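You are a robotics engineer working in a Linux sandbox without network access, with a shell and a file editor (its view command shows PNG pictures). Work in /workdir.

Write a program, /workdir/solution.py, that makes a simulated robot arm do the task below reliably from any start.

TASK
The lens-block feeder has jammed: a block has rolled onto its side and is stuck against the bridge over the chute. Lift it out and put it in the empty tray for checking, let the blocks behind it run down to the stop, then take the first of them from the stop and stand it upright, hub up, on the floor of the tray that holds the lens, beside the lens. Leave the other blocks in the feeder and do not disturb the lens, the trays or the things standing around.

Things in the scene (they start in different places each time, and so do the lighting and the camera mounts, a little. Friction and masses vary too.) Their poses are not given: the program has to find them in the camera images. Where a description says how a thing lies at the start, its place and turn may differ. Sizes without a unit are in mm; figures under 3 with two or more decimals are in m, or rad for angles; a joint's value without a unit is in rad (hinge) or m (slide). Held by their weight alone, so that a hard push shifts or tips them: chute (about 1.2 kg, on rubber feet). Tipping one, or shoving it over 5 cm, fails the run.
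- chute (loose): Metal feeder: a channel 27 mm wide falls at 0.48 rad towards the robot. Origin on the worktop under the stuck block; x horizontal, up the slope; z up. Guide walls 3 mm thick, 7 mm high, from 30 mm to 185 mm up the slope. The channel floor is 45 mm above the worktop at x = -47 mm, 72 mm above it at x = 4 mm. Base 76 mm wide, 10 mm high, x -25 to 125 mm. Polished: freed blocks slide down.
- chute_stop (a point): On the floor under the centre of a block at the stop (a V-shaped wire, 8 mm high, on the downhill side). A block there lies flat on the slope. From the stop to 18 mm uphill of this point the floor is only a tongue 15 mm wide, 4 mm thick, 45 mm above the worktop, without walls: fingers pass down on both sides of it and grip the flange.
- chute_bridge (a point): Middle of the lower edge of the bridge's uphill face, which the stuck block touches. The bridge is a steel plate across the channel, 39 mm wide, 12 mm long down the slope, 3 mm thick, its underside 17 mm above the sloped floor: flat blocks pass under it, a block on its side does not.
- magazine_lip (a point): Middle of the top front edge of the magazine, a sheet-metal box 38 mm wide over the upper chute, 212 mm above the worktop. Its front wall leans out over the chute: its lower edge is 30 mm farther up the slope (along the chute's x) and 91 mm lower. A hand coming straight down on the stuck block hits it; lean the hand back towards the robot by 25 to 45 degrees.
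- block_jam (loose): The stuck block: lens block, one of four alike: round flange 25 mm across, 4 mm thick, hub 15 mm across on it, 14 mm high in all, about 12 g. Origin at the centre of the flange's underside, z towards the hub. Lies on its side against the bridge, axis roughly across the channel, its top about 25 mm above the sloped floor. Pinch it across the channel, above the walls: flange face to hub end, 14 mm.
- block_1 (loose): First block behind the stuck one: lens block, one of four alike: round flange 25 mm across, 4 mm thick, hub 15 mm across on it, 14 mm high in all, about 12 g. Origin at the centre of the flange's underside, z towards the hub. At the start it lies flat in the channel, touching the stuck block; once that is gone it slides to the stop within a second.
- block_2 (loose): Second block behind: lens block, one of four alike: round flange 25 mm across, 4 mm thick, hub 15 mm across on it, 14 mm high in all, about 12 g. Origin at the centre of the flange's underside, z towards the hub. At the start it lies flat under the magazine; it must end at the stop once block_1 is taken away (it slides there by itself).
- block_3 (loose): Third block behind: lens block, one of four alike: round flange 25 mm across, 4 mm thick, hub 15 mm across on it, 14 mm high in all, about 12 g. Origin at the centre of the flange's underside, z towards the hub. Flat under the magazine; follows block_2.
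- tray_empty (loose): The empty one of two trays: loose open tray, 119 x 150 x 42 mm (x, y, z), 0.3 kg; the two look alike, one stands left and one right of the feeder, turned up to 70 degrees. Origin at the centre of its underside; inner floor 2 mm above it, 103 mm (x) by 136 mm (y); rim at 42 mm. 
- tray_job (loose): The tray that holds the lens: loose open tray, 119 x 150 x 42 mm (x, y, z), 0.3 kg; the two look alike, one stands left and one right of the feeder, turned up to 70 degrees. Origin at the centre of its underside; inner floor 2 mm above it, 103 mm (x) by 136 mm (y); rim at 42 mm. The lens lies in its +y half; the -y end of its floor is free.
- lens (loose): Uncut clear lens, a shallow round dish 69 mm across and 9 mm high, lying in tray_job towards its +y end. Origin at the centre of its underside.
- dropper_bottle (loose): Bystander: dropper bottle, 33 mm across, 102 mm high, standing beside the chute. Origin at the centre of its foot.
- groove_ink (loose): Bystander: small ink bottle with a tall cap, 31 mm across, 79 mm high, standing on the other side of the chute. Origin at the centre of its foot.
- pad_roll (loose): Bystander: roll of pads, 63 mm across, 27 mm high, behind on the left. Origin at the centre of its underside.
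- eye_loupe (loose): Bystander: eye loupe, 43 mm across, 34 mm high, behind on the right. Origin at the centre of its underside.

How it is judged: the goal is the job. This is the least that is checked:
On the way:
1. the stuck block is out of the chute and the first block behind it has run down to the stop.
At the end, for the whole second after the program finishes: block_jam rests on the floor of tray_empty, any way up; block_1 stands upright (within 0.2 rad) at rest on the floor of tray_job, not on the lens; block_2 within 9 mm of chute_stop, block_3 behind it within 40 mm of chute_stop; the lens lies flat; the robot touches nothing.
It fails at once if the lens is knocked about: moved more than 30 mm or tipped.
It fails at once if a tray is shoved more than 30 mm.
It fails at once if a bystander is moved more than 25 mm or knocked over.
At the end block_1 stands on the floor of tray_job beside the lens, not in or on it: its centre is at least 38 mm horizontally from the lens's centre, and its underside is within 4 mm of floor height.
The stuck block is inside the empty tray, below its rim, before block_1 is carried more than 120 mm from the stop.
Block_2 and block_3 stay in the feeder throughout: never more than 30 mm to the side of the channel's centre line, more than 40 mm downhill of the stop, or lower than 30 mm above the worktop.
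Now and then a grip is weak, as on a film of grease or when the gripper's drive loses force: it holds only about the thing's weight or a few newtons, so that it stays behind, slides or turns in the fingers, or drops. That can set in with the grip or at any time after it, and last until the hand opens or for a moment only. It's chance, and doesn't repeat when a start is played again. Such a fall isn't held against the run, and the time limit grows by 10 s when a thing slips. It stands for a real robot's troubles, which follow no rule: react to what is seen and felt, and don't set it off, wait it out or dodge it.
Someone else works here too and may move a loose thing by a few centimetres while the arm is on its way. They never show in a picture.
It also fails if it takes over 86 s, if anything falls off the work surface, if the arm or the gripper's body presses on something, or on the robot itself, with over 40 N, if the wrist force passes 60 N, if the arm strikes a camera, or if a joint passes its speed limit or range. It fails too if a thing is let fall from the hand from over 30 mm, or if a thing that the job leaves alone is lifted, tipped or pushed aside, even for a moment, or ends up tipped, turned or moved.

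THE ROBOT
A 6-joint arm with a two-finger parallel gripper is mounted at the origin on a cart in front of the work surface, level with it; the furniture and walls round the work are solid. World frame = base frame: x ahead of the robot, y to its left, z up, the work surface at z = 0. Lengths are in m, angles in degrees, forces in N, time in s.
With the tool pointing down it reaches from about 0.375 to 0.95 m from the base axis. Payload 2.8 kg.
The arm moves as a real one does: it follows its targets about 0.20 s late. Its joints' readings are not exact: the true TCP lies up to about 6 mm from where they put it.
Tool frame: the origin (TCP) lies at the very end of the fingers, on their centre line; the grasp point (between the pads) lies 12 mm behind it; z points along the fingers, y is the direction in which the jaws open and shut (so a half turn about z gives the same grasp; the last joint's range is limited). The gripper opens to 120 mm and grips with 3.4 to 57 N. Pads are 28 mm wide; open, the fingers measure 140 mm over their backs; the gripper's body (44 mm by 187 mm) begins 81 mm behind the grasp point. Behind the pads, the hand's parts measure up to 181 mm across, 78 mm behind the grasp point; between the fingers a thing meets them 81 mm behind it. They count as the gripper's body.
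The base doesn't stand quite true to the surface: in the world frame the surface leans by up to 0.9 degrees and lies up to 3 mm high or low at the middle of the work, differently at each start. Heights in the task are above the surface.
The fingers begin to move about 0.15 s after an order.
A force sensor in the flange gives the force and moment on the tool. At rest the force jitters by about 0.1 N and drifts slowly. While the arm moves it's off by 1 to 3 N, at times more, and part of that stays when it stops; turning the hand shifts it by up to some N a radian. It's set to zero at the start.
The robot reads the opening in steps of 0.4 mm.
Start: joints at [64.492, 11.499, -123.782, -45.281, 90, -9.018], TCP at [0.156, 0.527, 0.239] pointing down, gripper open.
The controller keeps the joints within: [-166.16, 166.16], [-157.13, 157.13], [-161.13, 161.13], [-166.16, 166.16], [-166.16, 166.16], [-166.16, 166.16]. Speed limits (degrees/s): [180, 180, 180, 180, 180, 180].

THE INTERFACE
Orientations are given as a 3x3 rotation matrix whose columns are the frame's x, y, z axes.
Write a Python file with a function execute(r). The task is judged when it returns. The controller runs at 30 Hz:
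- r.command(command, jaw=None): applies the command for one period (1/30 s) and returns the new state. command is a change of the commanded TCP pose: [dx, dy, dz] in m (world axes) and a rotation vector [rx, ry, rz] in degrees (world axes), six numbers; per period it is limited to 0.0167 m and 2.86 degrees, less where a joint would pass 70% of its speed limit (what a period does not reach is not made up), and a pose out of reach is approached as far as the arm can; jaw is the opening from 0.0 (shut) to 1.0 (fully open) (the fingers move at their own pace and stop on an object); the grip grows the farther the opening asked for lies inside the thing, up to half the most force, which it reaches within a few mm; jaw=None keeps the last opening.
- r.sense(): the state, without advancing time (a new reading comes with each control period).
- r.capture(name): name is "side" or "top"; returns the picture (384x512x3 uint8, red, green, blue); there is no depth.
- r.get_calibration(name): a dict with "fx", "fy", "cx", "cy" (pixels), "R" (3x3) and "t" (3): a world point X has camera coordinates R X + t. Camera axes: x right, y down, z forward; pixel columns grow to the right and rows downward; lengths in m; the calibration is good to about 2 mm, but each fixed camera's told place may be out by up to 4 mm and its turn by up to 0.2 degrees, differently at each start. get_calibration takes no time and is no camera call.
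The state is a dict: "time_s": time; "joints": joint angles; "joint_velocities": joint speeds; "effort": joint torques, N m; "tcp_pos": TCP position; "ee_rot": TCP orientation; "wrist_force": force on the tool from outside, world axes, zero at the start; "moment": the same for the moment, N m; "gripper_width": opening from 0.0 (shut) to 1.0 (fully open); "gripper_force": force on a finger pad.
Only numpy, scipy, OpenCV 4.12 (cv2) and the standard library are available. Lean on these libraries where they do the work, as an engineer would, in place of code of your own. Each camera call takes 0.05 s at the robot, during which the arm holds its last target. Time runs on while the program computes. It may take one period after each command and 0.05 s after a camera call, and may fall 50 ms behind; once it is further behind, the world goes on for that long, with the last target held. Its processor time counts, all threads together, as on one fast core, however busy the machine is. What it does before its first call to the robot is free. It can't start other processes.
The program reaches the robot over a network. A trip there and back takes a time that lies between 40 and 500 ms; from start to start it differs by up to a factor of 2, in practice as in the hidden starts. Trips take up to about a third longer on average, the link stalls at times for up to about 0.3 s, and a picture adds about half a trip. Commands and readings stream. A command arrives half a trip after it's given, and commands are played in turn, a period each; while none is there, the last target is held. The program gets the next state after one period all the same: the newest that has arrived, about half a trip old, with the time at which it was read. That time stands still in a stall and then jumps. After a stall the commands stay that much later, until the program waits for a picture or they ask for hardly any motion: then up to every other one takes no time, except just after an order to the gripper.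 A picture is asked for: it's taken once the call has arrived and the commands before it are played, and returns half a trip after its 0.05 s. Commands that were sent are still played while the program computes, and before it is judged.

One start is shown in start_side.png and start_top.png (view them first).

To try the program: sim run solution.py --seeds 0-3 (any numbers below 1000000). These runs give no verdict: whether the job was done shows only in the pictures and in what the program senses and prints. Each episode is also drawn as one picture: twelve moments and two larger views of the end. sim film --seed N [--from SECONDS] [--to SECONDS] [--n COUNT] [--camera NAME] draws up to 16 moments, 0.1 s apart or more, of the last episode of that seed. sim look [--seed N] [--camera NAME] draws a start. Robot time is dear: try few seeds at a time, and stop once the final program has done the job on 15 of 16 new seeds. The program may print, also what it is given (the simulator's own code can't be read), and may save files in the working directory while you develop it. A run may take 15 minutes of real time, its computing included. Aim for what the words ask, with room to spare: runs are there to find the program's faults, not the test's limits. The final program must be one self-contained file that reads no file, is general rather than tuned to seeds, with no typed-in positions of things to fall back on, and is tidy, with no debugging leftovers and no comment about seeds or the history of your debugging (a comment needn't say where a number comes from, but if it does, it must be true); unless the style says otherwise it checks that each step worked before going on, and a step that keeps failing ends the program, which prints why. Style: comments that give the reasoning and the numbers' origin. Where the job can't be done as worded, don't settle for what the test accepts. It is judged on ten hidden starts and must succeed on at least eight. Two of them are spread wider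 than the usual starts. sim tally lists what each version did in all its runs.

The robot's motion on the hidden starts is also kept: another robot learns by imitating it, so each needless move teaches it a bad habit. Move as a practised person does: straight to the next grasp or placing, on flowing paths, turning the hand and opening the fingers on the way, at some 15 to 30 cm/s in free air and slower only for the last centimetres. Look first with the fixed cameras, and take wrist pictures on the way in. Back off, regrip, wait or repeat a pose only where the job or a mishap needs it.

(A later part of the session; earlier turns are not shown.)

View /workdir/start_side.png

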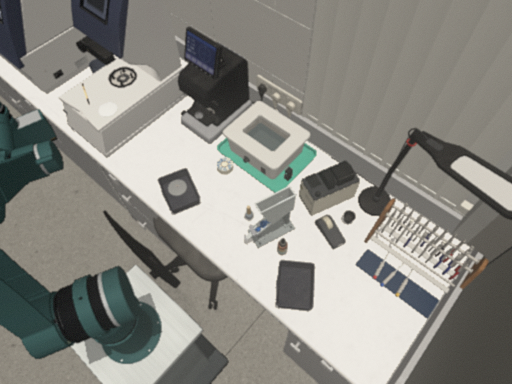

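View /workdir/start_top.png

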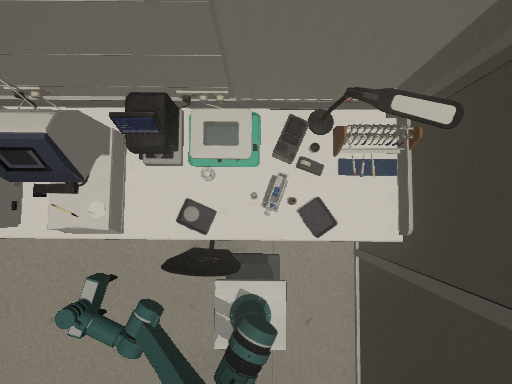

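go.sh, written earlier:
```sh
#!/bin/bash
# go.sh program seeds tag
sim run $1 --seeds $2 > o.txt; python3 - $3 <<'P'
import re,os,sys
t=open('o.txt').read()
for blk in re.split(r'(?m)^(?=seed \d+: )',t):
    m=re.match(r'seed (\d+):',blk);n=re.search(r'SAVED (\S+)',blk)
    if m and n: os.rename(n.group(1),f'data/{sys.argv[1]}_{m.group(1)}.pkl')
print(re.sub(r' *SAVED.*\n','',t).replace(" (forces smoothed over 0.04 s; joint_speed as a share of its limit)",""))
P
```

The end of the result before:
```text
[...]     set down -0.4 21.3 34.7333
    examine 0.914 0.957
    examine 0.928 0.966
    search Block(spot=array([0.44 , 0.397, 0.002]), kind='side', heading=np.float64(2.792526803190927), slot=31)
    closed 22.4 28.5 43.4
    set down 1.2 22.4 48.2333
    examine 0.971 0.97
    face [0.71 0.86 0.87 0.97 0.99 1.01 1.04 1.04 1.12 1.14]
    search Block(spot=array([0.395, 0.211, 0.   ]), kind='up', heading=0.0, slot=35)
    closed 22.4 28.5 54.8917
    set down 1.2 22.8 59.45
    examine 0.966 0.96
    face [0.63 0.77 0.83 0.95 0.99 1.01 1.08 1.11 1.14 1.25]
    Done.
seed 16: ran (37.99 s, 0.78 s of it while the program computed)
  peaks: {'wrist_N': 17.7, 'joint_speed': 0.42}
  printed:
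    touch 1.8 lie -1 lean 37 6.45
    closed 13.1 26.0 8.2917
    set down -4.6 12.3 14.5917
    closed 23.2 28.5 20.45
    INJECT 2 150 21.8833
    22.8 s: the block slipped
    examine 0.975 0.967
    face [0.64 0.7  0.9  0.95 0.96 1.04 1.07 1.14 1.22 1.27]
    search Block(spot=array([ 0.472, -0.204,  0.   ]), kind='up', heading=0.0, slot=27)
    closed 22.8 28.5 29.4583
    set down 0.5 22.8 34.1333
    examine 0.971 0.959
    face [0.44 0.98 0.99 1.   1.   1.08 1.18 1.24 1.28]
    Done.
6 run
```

```bash
cd /workdir; wc p1.py p2.py p3.py; cat p1.py
```

```bash
cd /workdir; cat p2.py
```

```bash
cd /workdir; cat p3.py; cat rec.py x3.py go.sh t12.py mkinj.py
```

```text
  502  3457 24264 p1.py
  279  1462 12107 p2.py
  663  4488 36997 p3.py
 1444  9407 73368 total
"""Clear the jammed lens-block feeder and set the next block beside the lens.

The fixed cameras give about 4 mm per pixel and, like the arm's readings, are out by
several mm, while the grasps allow about 4 mm. So known shapes are fitted to the pictures
to a fraction of a pixel, the hand is measured in the same pictures, and one least-squares
survey turns all of it into the arm's own coordinates.

Lengths are in m, angles in rad. A hand pose is (x, y, z, yaw, lean, roll): the fingertips'
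place, the hand's heading, how far it leans back from that heading, and how far to the right.
"""
from dataclasses import dataclass
from itertools import product

import cv2
import numpy as np
from scipy.ndimage import convolve1d, gaussian_filter, map_coordinates
from scipy.optimize import least_squares
from scipy.spatial.transform import Rotation

MM = 1e-3
DEG = np.pi / 180
CAMERAS = ("top", "side")
UP = np.array([0.0, 0.0, 1.0])


class Failed(Exception):
    """A step could not be done; the message says why."""


# ---------------------------------------------------------------- the arm's geometry

# Link lengths, fitted to logged joint and TCP readings.
SHOULDER, UPPER_ARM, FOREARM = 0.32986, 0.41934, 0.36902
WRIST_OFFSET, WRIST_LINK, TOOL = 0.08624, 0.19996, 0.24006
# The task's start joints: the controller's first target, from which the arm sags a little.
START_JOINTS = np.array([64.492, 11.499, -123.782, -45.281, 90, -9.018]) * DEG


def turn(axis, angle):
    """Rotation matrix about axis 0, 1 or 2."""
    i, j = (axis + 1) % 3, (axis + 2) % 3
    m = np.eye(3)
    m[i, i] = m[j, j] = np.cos(angle)
    m[j, i] = np.sin(angle)
    m[i, j] = -m[j, i]
    return m


def wrap(angle, period=2 * np.pi):
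    return (angle + period / 2) % period - period / 2


def hand_rotation(yaw, lean, roll):
    return turn(2, yaw) @ turn(1, -lean) @ turn(0, roll) @ np.diag([1.0, -1.0, -1.0])


def forward(q):
    """Shoulder, elbow, three wrist points and TCP; the six joint axes; the tool's rotation."""
    r1 = turn(2, q[0])
    r2 = r1 @ turn(1, q[1])
    r3 = r2 @ turn(1, -q[2])
    r4 = r3 @ turn(1, q[3])
    r5 = r4 @ turn(2, q[4])
    points = np.cumsum([SHOULDER * UP, UPPER_ARM * r2[:, 2], FOREARM * r3[:, 2],
                        WRIST_OFFSET * r1[:, 1], WRIST_LINK * r4[:, 2], -TOOL * r5[:, 1]], axis=0)
    axes = np.array([UP, r1[:, 1], -r1[:, 1], r1[:, 1], r4[:, 2], -r5[:, 1]])
    return points, axes, r5 @ turn(1, -q[5]) @ np.array([[0, -1, 0], [0, 0, -1], [1, 0, 0]])


def inverse(pose):
    """Joint angles for a hand pose, with the elbow up as at the start."""
    rot = hand_rotation(*pose[3:])
    wrist = pose[:3] - TOOL * rot[:, 2]
    q1 = np.arctan2(wrist[1], wrist[0]) - np.arcsin(min(1, WRIST_OFFSET / np.hypot(*wrist[:2])))
    wrist, rot = turn(2, -q1) @ wrist, turn(2, -q1) @ rot
    pitch = np.arctan2(-rot[2, 2], rot[0, 2])
    link = np.array([np.sin(pitch), 0, np.cos(pitch)])
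    x, _, z = wrist - WRIST_LINK * link - SHOULDER * UP
    bend = np.arccos(np.clip((x * x + z * z - UPPER_ARM**2 - FOREARM**2) / (2 * UPPER_ARM * FOREARM), -1, 1))
    q2 = np.arctan2(x, z) - np.arctan2(FOREARM * np.sin(bend), UPPER_ARM + FOREARM * np.cos(bend))
    return np.array([q1, q2, -bend, pitch - q2 - bend, np.arccos(-rot[1, 2]),
                     np.arctan2(-link @ rot[:, 1], link @ rot[:, 0])])


def reachable(pose, margin=2 * DEG):
    """The work lies close to the base: the elbow and joint 4 run near their limits, and a leaning
    hand swings the wrist (40 mm in radius) towards the base column (70 mm)."""
    q = inverse(pose)
    limits = np.array([166.16, 157.13, 161.13, 166.16, 166.16, 166.16]) * DEG
    wrist_from_column = UPPER_ARM * np.sin(q[1]) + FOREARM * np.sin(q[1] - q[2])
    return bool(np.all(np.abs(q) < limits - margin) and wrist_from_column > 0.122 + 0.1 * margin)


def arm_jacobian(q, point):
    """How a point on the hand moves with each joint."""
    points, axes, _ = forward(q)
    return np.cross(axes, point - points[[0, 0, 1, 2, 3, 4]]).T


# ---------------------------------------------------------------- shapes

def box(xs, ys, zs):
    return np.array(list(product(xs, ys, zs)), float)


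def placed(pose, points):
    """Points of a thing that stands at pose (x, y, yaw); pose may be an array of poses."""
    x, y, yaw = np.moveaxis(np.asarray(pose, float)[..., None, :3], -1, 0)
    px, py, pz = np.moveaxis(np.asarray(points, float), -1, 0)
    return np.stack([x + px * np.cos(yaw) - py * np.sin(yaw),
                     y + px * np.sin(yaw) + py * np.cos(yaw), pz + 0 * x], axis=-1)


def local(pose, points):
    """World points in the coordinates of a thing that stands at pose."""
    return (points - (*pose[:2], 0)) @ turn(2, pose[2])


def outline(half_x, half_y, spacing):
    """Evenly spaced points on a centred rectangle, clear of its corners, and their outward normals."""
    points, normals = [], []
    for sign in (-1, 1):
        for t in np.linspace(-0.9, 0.9, round(2 * half_y / spacing)):
            points.append((sign * half_x, t * half_y, 0))
            normals.append((sign, 0, 0))
        for t in np.linspace(-0.9, 0.9, round(2 * half_x / spacing)):
            points.append((t * half_x, sign * half_y, 0))
            normals.append((0, sign, 0))
    return np.array(points), np.array(normals, float)


def block_parts(origin, rot):
    """Flange and hub of a lens block, each as the corners of a convex solid."""
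    ring = np.exp(2j * np.pi * np.arange(20) / 20)
    return [np.array([(radius * c.real, radius * c.imag, z) for c in ring for z in heights]) * MM @ rot.T + origin
            for radius, heights in ((12.5, (0, 4)), (7.5, (4, 14)))]


SLOPE = 0.48
SLOPE_ROT = turn(1, -SLOPE)
SIDE_TILT = np.arctan2(5, 10)   # a block on its side rests on the edges of flange and hub


def on_slope(s, y=0.0, n=0.0):
    """Chute coordinates of a point s mm up the slope from the stop wire and n mm above the floor."""
    return (np.array([-47.0, 0, 45]) + SLOPE_ROT @ (s, y, n)) * MM


# Places along the slope, mm. The task puts the floor under the stuck block at x = 4 mm; a flat
# block's flange reaches in under the stuck one's, hence the short first gap.
S_STOP, S_JAM, S_BEHIND = 12.5, 57.5, 78.3
# The magazine's top edge (middle of the sheet) and the bridge, measured in pictures.
RIM_FRONT, RIM_BACK, RIM_HALF, RIM_Z = 3 * MM, 124 * MM, 17.5 * MM, 212 * MM
RIM_CENTRE = np.array([(RIM_FRONT + RIM_BACK) / 2, 0, RIM_Z])
RIM = outline((RIM_BACK - RIM_FRONT) / 2, RIM_HALF, 4 * MM)[0] + RIM_CENTRE
BRIDGE = np.array([on_slope(*c) for c in box((34, 46), (-19.5, 19.5), (17, 20))])


def chute_screens():
    """The parts of the feeder that can hide a block: bridge and magazine walls."""
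    front = [(RIM_FRONT, RIM_Z), (RIM_FRONT + 30 * MM, RIM_Z - 91 * MM)]
    side = [front[0], (RIM_FRONT + 38 * MM, 97 * MM), (RIM_BACK, 120 * MM), (RIM_BACK, RIM_Z)]
    return [BRIDGE,
            np.array([(x + dx * MM, y * MM, z) for x, z in front for dx in (-1.5, 1.5) for y in (-19, 19)]),
            *(np.array([(x, sign * y * MM, z) for x, z in side for y in (16, 19)]) for sign in (-1, 1))]


def flat_blocks(first, count):
    return [block_parts(on_slope(first + 25 * k), SLOPE_ROT) for k in range(count)]


def jammed_blocks(lie):
    """The stuck block and the three behind it; the stuck one's poses were fitted in pictures.

    It has tipped on to its hub, which points to the channel's side lie = +1 or -1, or it has
    toppled further still (lie = 0) and shows the underside of its flange.
    """
    side = lie or -1
    s, y, n, tilt = (S_JAM, side, 13, 22 * DEG) if lie else (S_JAM - 1, -2, 15, 60 * DEG)
    rot = SLOPE_ROT @ turn(2, side * 10 * DEG) @ turn(0, -side * (np.pi / 2 + tilt))
    return [block_parts(on_slope(s, y, n), rot)] + flat_blocks(S_BEHIND, 3)


# The gripper's body in the tool frame and the pale plate on its back, measured in pictures.
BODY_X, BODY_Y, BODY_Z = (-21 * MM, 21 * MM), (-92.3 * MM, 92.3 * MM), (-179.5 * MM, -97.5 * MM)
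PLATE = box((-19.7 * MM, 19.7 * MM), (-88.5 * MM, 88.5 * MM), BODY_Z[:1])
WRIST_RADIUS, WRIST_END = 27.5 * MM, -277.5 * MM
BODY_CENTRE = np.array([0, 0, BODY_Z[0]])


# ---------------------------------------------------------------- pictures

def blueness(rgb):
    """Zero on greys, green and the teal arm, and nearly proportional to the blue in a pixel."""
    return rgb @ np.float32([-0.3, -0.7, 1.0])


def tealness(rgb):
    return rgb @ np.float32([-1.0, 0.7, 0.3])


class View:
    """One picture with its calibration and the arm's place when it was taken."""

    def __init__(self, name, image, calibration, state):
        self.name = name
        self.rot, self.shift = np.array(calibration["R"]), np.array(calibration["t"])
        self.focal = np.array([calibration["fx"], calibration["fy"]])
        self.middle = np.array([calibration["cx"], calibration["cy"]])
        self.eye = -self.rot.T @ self.shift
        self.joints = np.array(state["joints"]) * DEG
        self.tcp, self.tool = np.array(state["tcp_pos"]), np.array(state["ee_rot"])
        self.shape = image.shape[:2]
        self.arm, self.hidden = self.occlusion(self.joints, state["gripper_width"] * 120 * MM)
        # White balance on the worktop, the commonest bright thing in the work area.
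        rgb = image.astype(np.float32)
        u, v = self.pixels(box(np.arange(0.36, 0.6, 0.01), np.arange(-0.5, 0.5, 0.01), [0])).astype(int).T
        samples = rgb[v, u][~self.hidden[v, u]]
        white = np.median(samples[samples.sum(1) >= np.median(samples.sum(1))], axis=0)
        self.rgb = rgb / white
        self.grey = self.rgb.mean(2)

    def pixels(self, points):
        c = points @ self.rot.T + self.shift
        return c[..., :2] / c[..., 2:] * self.focal + self.middle

    def at_height(self, pixel, z):
        ray = self.rot.T @ np.r_[(pixel - self.middle) / self.focal, 1]
        return self.eye + ray * (z - self.eye[2]) / ray[2]

    def sample(self, image, points):
        """Interpolated values of an image at world points."""
        return map_coordinates(image, np.moveaxis(self.pixels(points)[..., ::-1], -1, 0), order=1, mode="nearest")

    def in_sight(self, points):
        """The share of the points that the robot does not hide."""
        return 1 - self.sample(np.float32(self.hidden), points).mean()

    def occlusion(self, joints, opening):
        """Generous masks of the pixels behind the arm, and behind the arm or the hand."""
        (shoulder, elbow, wrist1, wrist2, wrist3, tcp), axes, tool = forward(joints)
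        across = axes[1]
        mask = np.zeros(self.shape, np.uint8)
        for a, b, radius in ((shoulder + 0.11 * across, elbow + 0.11 * across, 0.065),
                             (elbow - 0.03 * across, elbow + 0.19 * across, 0.075),
                             (elbow, wrist1, 0.055),
                             (wrist1 - 0.06 * across, wrist2 + 0.045 * across, 0.048),
                             (wrist2, wrist3 - 0.012 * axes[4], 0.041)):
            ring = Rotation.from_rotvec(np.outer(np.arange(12) * np.pi / 6, (b - a) / np.linalg.norm(b - a)))
            spoke = np.cross(b - a, (0.3, 0.5, 0.8))
            spokes = ring.apply(radius * spoke / np.linalg.norm(spoke))
            fill(mask, self.pixels(np.vstack([a + spokes, b + spokes])), 1)
        arm = mask > 0
        reach = opening / 2 + 18 * MM
        for part in (box((-0.031, 0.031), (-0.102, 0.102), (-0.19, -0.083)),
                     box((-0.037, 0.037), (-0.037, 0.037), (-0.28, -0.18)),
                     box((-0.022, 0.022), (-reach, reach), (-0.09, 0.006))):
            fill(mask, self.pixels(tcp + part @ tool.T), 1)
        return arm, mask > 0


def fill(canvas, corners, value):
    hull = cv2.convexHull(np.round(corners * 16).astype(np.int32))
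    cv2.fillConvexPoly(canvas, hull, int(value), shift=4)


def grid_search(score, pose, spans, steps, pivot=0.0):
    """The best of a grid of poses, and its score; the thing is swung about x = pivot."""
    axes = [np.arange(-round(span / step), round(span / step) + 1) * step for span, step in zip(spans, steps)]
    poses = pose + np.stack(np.meshgrid(*axes), axis=-1).reshape(-1, 3)
    poses[:, :2] += (placed(pose * (0, 0, 1), [(pivot, 0, 0)]) - placed(poses * (0, 0, 1), [(pivot, 0, 0)]))[:, 0, :2]
    scores = score(poses)
    return poses[np.argmax(scores)], scores.max()


def polish(score, pose, pivot=0.0):
    """Refines a pose that is good to a pixel down to 0.1 mm."""
    for step in (1.6, 0.6, 0.25, 0.1):
        steps = np.array([MM, MM, 0.8 * DEG]) * step
        pose, best = grid_search(score, pose, 2 * steps, steps, pivot)
    return pose, best


def match(view, feature, parts, ignore, reach, backdrop=None):
    """Slides a drawing of convex parts over a colour feature of the picture.

    parts are (corners, layer) in painting order; layer 0 only hides. Each layer's brightness is
    fitted freely, so the lighting drops out. backdrop is the feature without the thing. Returns the shift in pixels and the share of the
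    feature's variance that the drawing explains (0 if too little of it is in sight).
    """
    fine, pad = 6, reach + 4
    corners = view.pixels(np.vstack([c for c, layer in parts if layer]))
    low = np.floor(corners.min(0)).astype(int) - pad
    size = np.ceil(corners.max(0)).astype(int) + pad - low
    if np.any(low < 0) or np.any(low + size > feature.shape[::-1]):
        return np.zeros(2), 0.0
    canvas = np.zeros(size[::-1] * fine, np.uint8)
    for c, layer in parts:
        fill(canvas, (view.pixels(c) - low + 0.5) * fine - 0.5, layer)
    window = np.s_[low[1]:low[1] + size[1], low[0]:low[0] + size[0]]
    # The side camera is blurred; the top one is sharp and jagged, so it is smoothed here.
    seen, behind = (cv2.GaussianBlur(image[window], (0, 0), 0.6 if view.name == "top" else 0.3)
                    for image in (feature, 0 * feature if backdrop is None else backdrop))
    drawn = cv2.resize(np.float32(canvas > 0), tuple(size), interpolation=cv2.INTER_AREA)
    use = (cv2.dilate(drawn, np.ones((2 * reach + 3,) * 2)) > 0) & ~ignore[window]
    if drawn[use].sum() < max(4, 0.25 * drawn.sum()):
        return np.zeros(2), 0.0
    layers = [cv2.GaussianBlur(np.float32(canvas == k), (0, 0), 0.75 * fine) for k in np.unique(canvas) if k]
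    where, values = np.array(np.nonzero(use)), seen[use]

    def residual(shift):
        at = (where - shift[::-1, None] + 0.5) * fine - 0.5
        cover = [map_coordinates(a, at, float, order=1) for a in layers]
        basis = np.array(cover + [np.ones(len(values)), (1 - sum(cover)) * behind[use]])
        return values - np.linalg.solve(basis @ basis.T + 1e-3 * np.eye(len(basis)), basis @ values) @ basis

    starts = box(*[np.arange(-(reach // 2), reach // 2 + 1) * 2] * 2, [0])[:, :2]
    start = min(starts, key=lambda s: np.sum(residual(s) ** 2))
    fit = least_squares(residual, start, xtol=1e-3, ftol=1e-4, max_nfev=10)
    return fit.x, 1 - 2 * fit.cost / np.sum((values - values.mean()) ** 2)


def hand_shift(view, empty):
    """How far the teal gripper and wrist appear from where the readings put them.

    empty is the same camera's view without the hand.
    """
    eye = view.tool.T @ (view.eye - view.tcp)
    faces = [box(BODY_X, BODY_Y, BODY_Z[:1]),
             box([BODY_X[int(eye[0] > 0)]], BODY_Y, BODY_Z), box(BODY_X, [BODY_Y[int(eye[1] > 0)]], BODY_Z)]
    showing = [True, abs(eye[0]) > BODY_X[1], abs(eye[1]) > BODY_Y[1]]
    drawing = [face for face, shows in zip(faces, showing) if shows] + [PLATE]
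    # The round wrist is shaded unevenly, so its near side is drawn in strips; then its cap.
    angles = np.arctan2(eye[1], eye[0]) + np.arange(-8, 24) * np.pi / 16
    ring = WRIST_RADIUS * np.c_[np.cos(angles), np.sin(angles), 0 * angles]
    drawing += [np.vstack([ring[k:k + 5] + BODY_Z[0] * UP, ring[k:k + 5] + WRIST_END * UP]) for k in (0, 4, 8, 12)]
    drawing.append(ring + WRIST_END * UP)
    backdrop = tealness(empty.rgb)
    coloured = cv2.dilate(np.uint8(np.abs(cv2.blur(backdrop, (2, 2))) > 0.07), np.ones((3, 3))) > 0
    parts = [(view.tcp + corners @ view.tool.T, k + 1) for k, corners in enumerate(drawing)]
    return match(view, tealness(view.rgb), parts, view.arm | coloured, 4, backdrop)


def blocks_shift(view, chute, blocks, alike=False):
    """How far the blocks in the feeder appear from where the chute's pose puts them.

    Each block may be lit differently, unless `alike`: then one that is missing spoils the fit.
    """
    eye = local(chute, view.eye)
    near_wall = np.array([on_slope(*c) for c in box((30, 185), np.sign(eye[1]) * np.array([13.5, 16.5]), (0, 7))])
    parts = [(part, 1 if alike else k + 1) for k, block in enumerate(blocks) for part in block]
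    parts += [(screen, 0) for screen in [near_wall] + chute_screens()]
    return match(view, blueness(view.rgb), [(placed(chute, c), k) for c, k in parts], view.hidden, 1)


def rim_scorer(view):
    """Scores chute poses by how well the magazine's rim falls on thin bright lines."""
    size = 3 if view.name == "top" else 5
    ridge = gaussian_filter(cv2.morphologyEx(view.rgb.min(2), cv2.MORPH_TOPHAT, np.ones((size, size))), 0.6)
    ridge = np.sqrt(np.where(view.hidden, 0, ridge))
    return lambda poses: view.sample(ridge, placed(poses, RIM)).mean(-1)


def find_chute(views):
    """Rough pose of the feeder: blue blobs propose places, the magazine's rim decides."""
    top = views["top"]
    blue = gaussian_filter(blueness(top.rgb), 1.5)
    scorers = [rim_scorer(view) for view in views.values()]
    blocks = np.array([on_slope(s, n=10) for s in (S_JAM, S_BEHIND + 27, S_BEHIND + 50)])
    # The cameras disagree by up to two pixels, so each may shift the rim on its own.
    slack = box(*[np.arange(-9, 10, 3) * MM] * 2, [0])
    candidates = []
    peaks = (blue == cv2.dilate(blue, np.ones((9, 9)))) & (blue > 0.05)
    for v, u in zip(*np.nonzero(peaks)):
        x, y, _ = top.at_height(np.array([u, v]), blocks[2, 2])
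        if 0.4 < x < 0.75 and abs(y) < 0.3:
            pose, _ = grid_search(lambda p: np.sqrt(np.maximum(top.sample(blue, placed(p, blocks)), 0)).sum(-1),
                                  np.array([x - 0.03, y, 0]), (0.05, 0.05, 45 * DEG), (3 * MM, 3 * MM, 3 * DEG))
            for yaw in np.arange(-15, 16, 3) * DEG:
                swung = pose + (0, 0, yaw)
                swung[:2] += placed(pose, blocks[1])[0, :2] - placed(swung, blocks[1])[0, :2]
                candidates.append((sum(score(swung + slack).max() for score in scorers), tuple(swung)))
    if not candidates:
        raise Failed("no blue blocks in sight")
    return np.array(max(candidates)[1])


def fit_rim(view, pose, span, swing):
    """The chute's pose as one camera sees it, and the fit's score."""
    score = rim_scorer(view)
    pose, _ = grid_search(score, pose, (span, span, swing), (3 * MM, 3 * MM, 3 * DEG), RIM_CENTRE[0])
    return polish(score, pose, RIM_CENTRE[0])


def fit_chute(top, pose, span, swing, fillings):
    """The chute's nominal pose, which of the possible fillings with blocks it holds, and how well they fit.

    Other bright lines can pass for the rim's ends, so the blocks decide the place along the channel.
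    """
    def judged(pose):
        fits = [blocks_shift(top, pose, blocks, alike=True) for blocks in fillings]
        qualities = [quality - 0.05 * shift @ shift for shift, quality in fits]
        return pose, int(np.argmax(qualities)), max(qualities)

    best = judged(fit_rim(top, pose, span, swing)[0])
    if best[2] < 0.85:
        slid = [np.r_[placed(best[0], [(x, 0, 0)])[0, :2], best[0][2]] for x in np.arange(-36, 37, 4) * MM]
        pose = max(map(judged, slid), key=lambda fit: fit[2])[0]
        best = judged(polish(rim_scorer(top), pose, RIM_CENTRE[0])[0])
    return best


TRAY_RIM, TRAY_FLOOR, TRAY_HEIGHT = np.array([58.5, 75]) * MM, np.array([51.5, 68]) * MM, 42 * MM
TRAY_FOOT = TRAY_FLOOR + 2 * MM
TRAY_EDGE, TRAY_NORMALS = outline(*TRAY_RIM, 8 * MM)
TRAY_EDGE[:, 2] = TRAY_HEIGHT
LENS_RADIUS = 34.5 * MM


def tray_scorer(view, near):
    """Scores tray poses by the dark-to-light step across the tray's silhouette."""
    foot = TRAY_EDGE * np.r_[TRAY_FOOT / TRAY_RIM, 0]
    level = gaussian_filter(np.log(np.maximum(view.grey, 0.05)), 0.5)
    level[view.hidden] = np.nan
    lean = (view.eye - (*near[:2], 0)) / view.eye[2]

    def score(poses):
        outward = placed(poses * (0, 0, 1), TRAY_NORMALS)
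        # A wall that faces the camera shows its foot beyond the rim.
        shows_foot = (outward @ lean * TRAY_HEIGHT > TRAY_RIM[0] - TRAY_FOOT[0])[..., None]
        edge = np.where(shows_foot, placed(poses, foot), placed(poses, TRAY_EDGE))
        step = view.sample(level, edge + 3 * MM * outward) - view.sample(level, edge - 3 * MM * outward)
        return np.nan_to_num(np.tanh(step)).mean(-1)
    return score


def fit_tray(view, pose, span, swing):
    score = tray_scorer(view, pose)
    pose, _ = grid_search(score, pose, (span, span, swing), (4 * MM, 4 * MM, 4 * DEG))
    return polish(score, pose)


def find_tray(top, chute, side):
    """Pose of the tray on one side of the feeder: dark just inside its outline, light just outside."""
    cell = 5 * MM
    xs, ys = np.arange(0.25, 0.75, cell), np.arange(-0.65, 0.65, cell)
    plan = np.log(np.clip(top.sample(top.grey, box(xs, ys, [0.035])), 0.3, 0.8)).reshape(len(xs), len(ys))
    allowed = ((xs > 0.36) & (xs < 0.63))[:, None] & (side * (ys - chute[1]) > 0.11) & (np.abs(ys) < 0.56)
    cells = box(*[np.arange(-22, 23) * cell] * 2, [0])
    rough = []
    for yaw in np.arange(-90, 90, 7.5) * DEG:
        beyond = (np.abs((cells @ turn(2, yaw))[:, :2]) - TRAY_RIM).max(1).reshape(45, 45)
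        outside, inside = (beyond > 0) & (beyond < 0.015), (beyond < 0) & (beyond > -0.015)
        response = cv2.filter2D(plan, -1, outside / outside.sum() - inside / inside.sum()) * allowed
        i, j = np.unravel_index(np.argmax(response), response.shape)
        rough.append((response[i, j], xs[i], ys[j], yaw))
    pose, score = fit_tray(top, np.array(max(rough)[1:]), 8 * MM, 8 * DEG)
    if score < 0.2:
        raise Failed("a tray was not found")
    return pose


def find_lens(view, tray):
    """The clearest light disc on a tray's floor: its place in the tray and its contrast."""
    ring = np.array([(np.cos(a), np.sin(a), 0) for a in np.arange(24) * np.pi / 12])
    spots = box(np.arange(-18, 19, 2) * MM, np.arange(-36, 37, 2) * MM, [8 * MM])[:, None]
    inner, outer = (view.sample(np.log(np.maximum(view.grey, 0.05)), placed(tray, spots + radius * ring))
                    for radius in (LENS_RADIUS - 4 * MM, LENS_RADIUS + 4 * MM))
    # Two dark walls can mimic half of the outline, so the strongest half is left out.
    contrast = np.sort(np.maximum(inner - outer, 0), axis=1)[:, :12].mean(1)
    return spots[np.argmax(contrast), 0, :2], contrast.max()


def tray_screens(view, tray):
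    """The tray's walls that stand between its floor and the camera."""
    eye = local(tray, view.eye)
    walls = []
    for axis in (0, 1):
        signs = np.full((2, 2), np.sign(eye[axis]))
        signs[:, 1 - axis] = (-1, 1)
        walls.append(placed(tray, np.vstack([np.c_[signs * TRAY_FLOOR, [0, 0]]] +
                                            [np.c_[signs * (TRAY_RIM - inset), [TRAY_HEIGHT] * 2] for inset in (0, 3 * MM)])))
    return walls


def lying_block(kind, heading, spot):
    """A block at rest on a level surface at spot: hub "up", hub "down", or on its "side"."""
    if kind == "side":
        rot = turn(2, heading) @ turn(1, np.pi / 2 + SIDE_TILT)
        return block_parts(spot + 13 * MM * UP - 2 * MM * rot[:, 2] * (1, 1, 0), rot)
    return block_parts(spot, np.eye(3)) if kind == "up" else block_parts(spot + 14 * MM * UP, turn(0, np.pi))


def find_bottles(top, chute):
    """Places of the two bottles beside the feeder, by their warm-coloured label and cap."""
    warm = gaussian_filter(top.rgb[..., 0] - top.rgb[..., 2], 1.5)
    bottles = []
    for side in (-1, 1):
        spots = placed(chute, box(np.arange(-0.06, 0.13, 2 * MM), side * np.arange(0.05, 0.15, 2 * MM), [0.065]))
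        bottles.append(spots[np.argmax(top.sample(warm, spots)), :2])
    return np.array(bottles)
```

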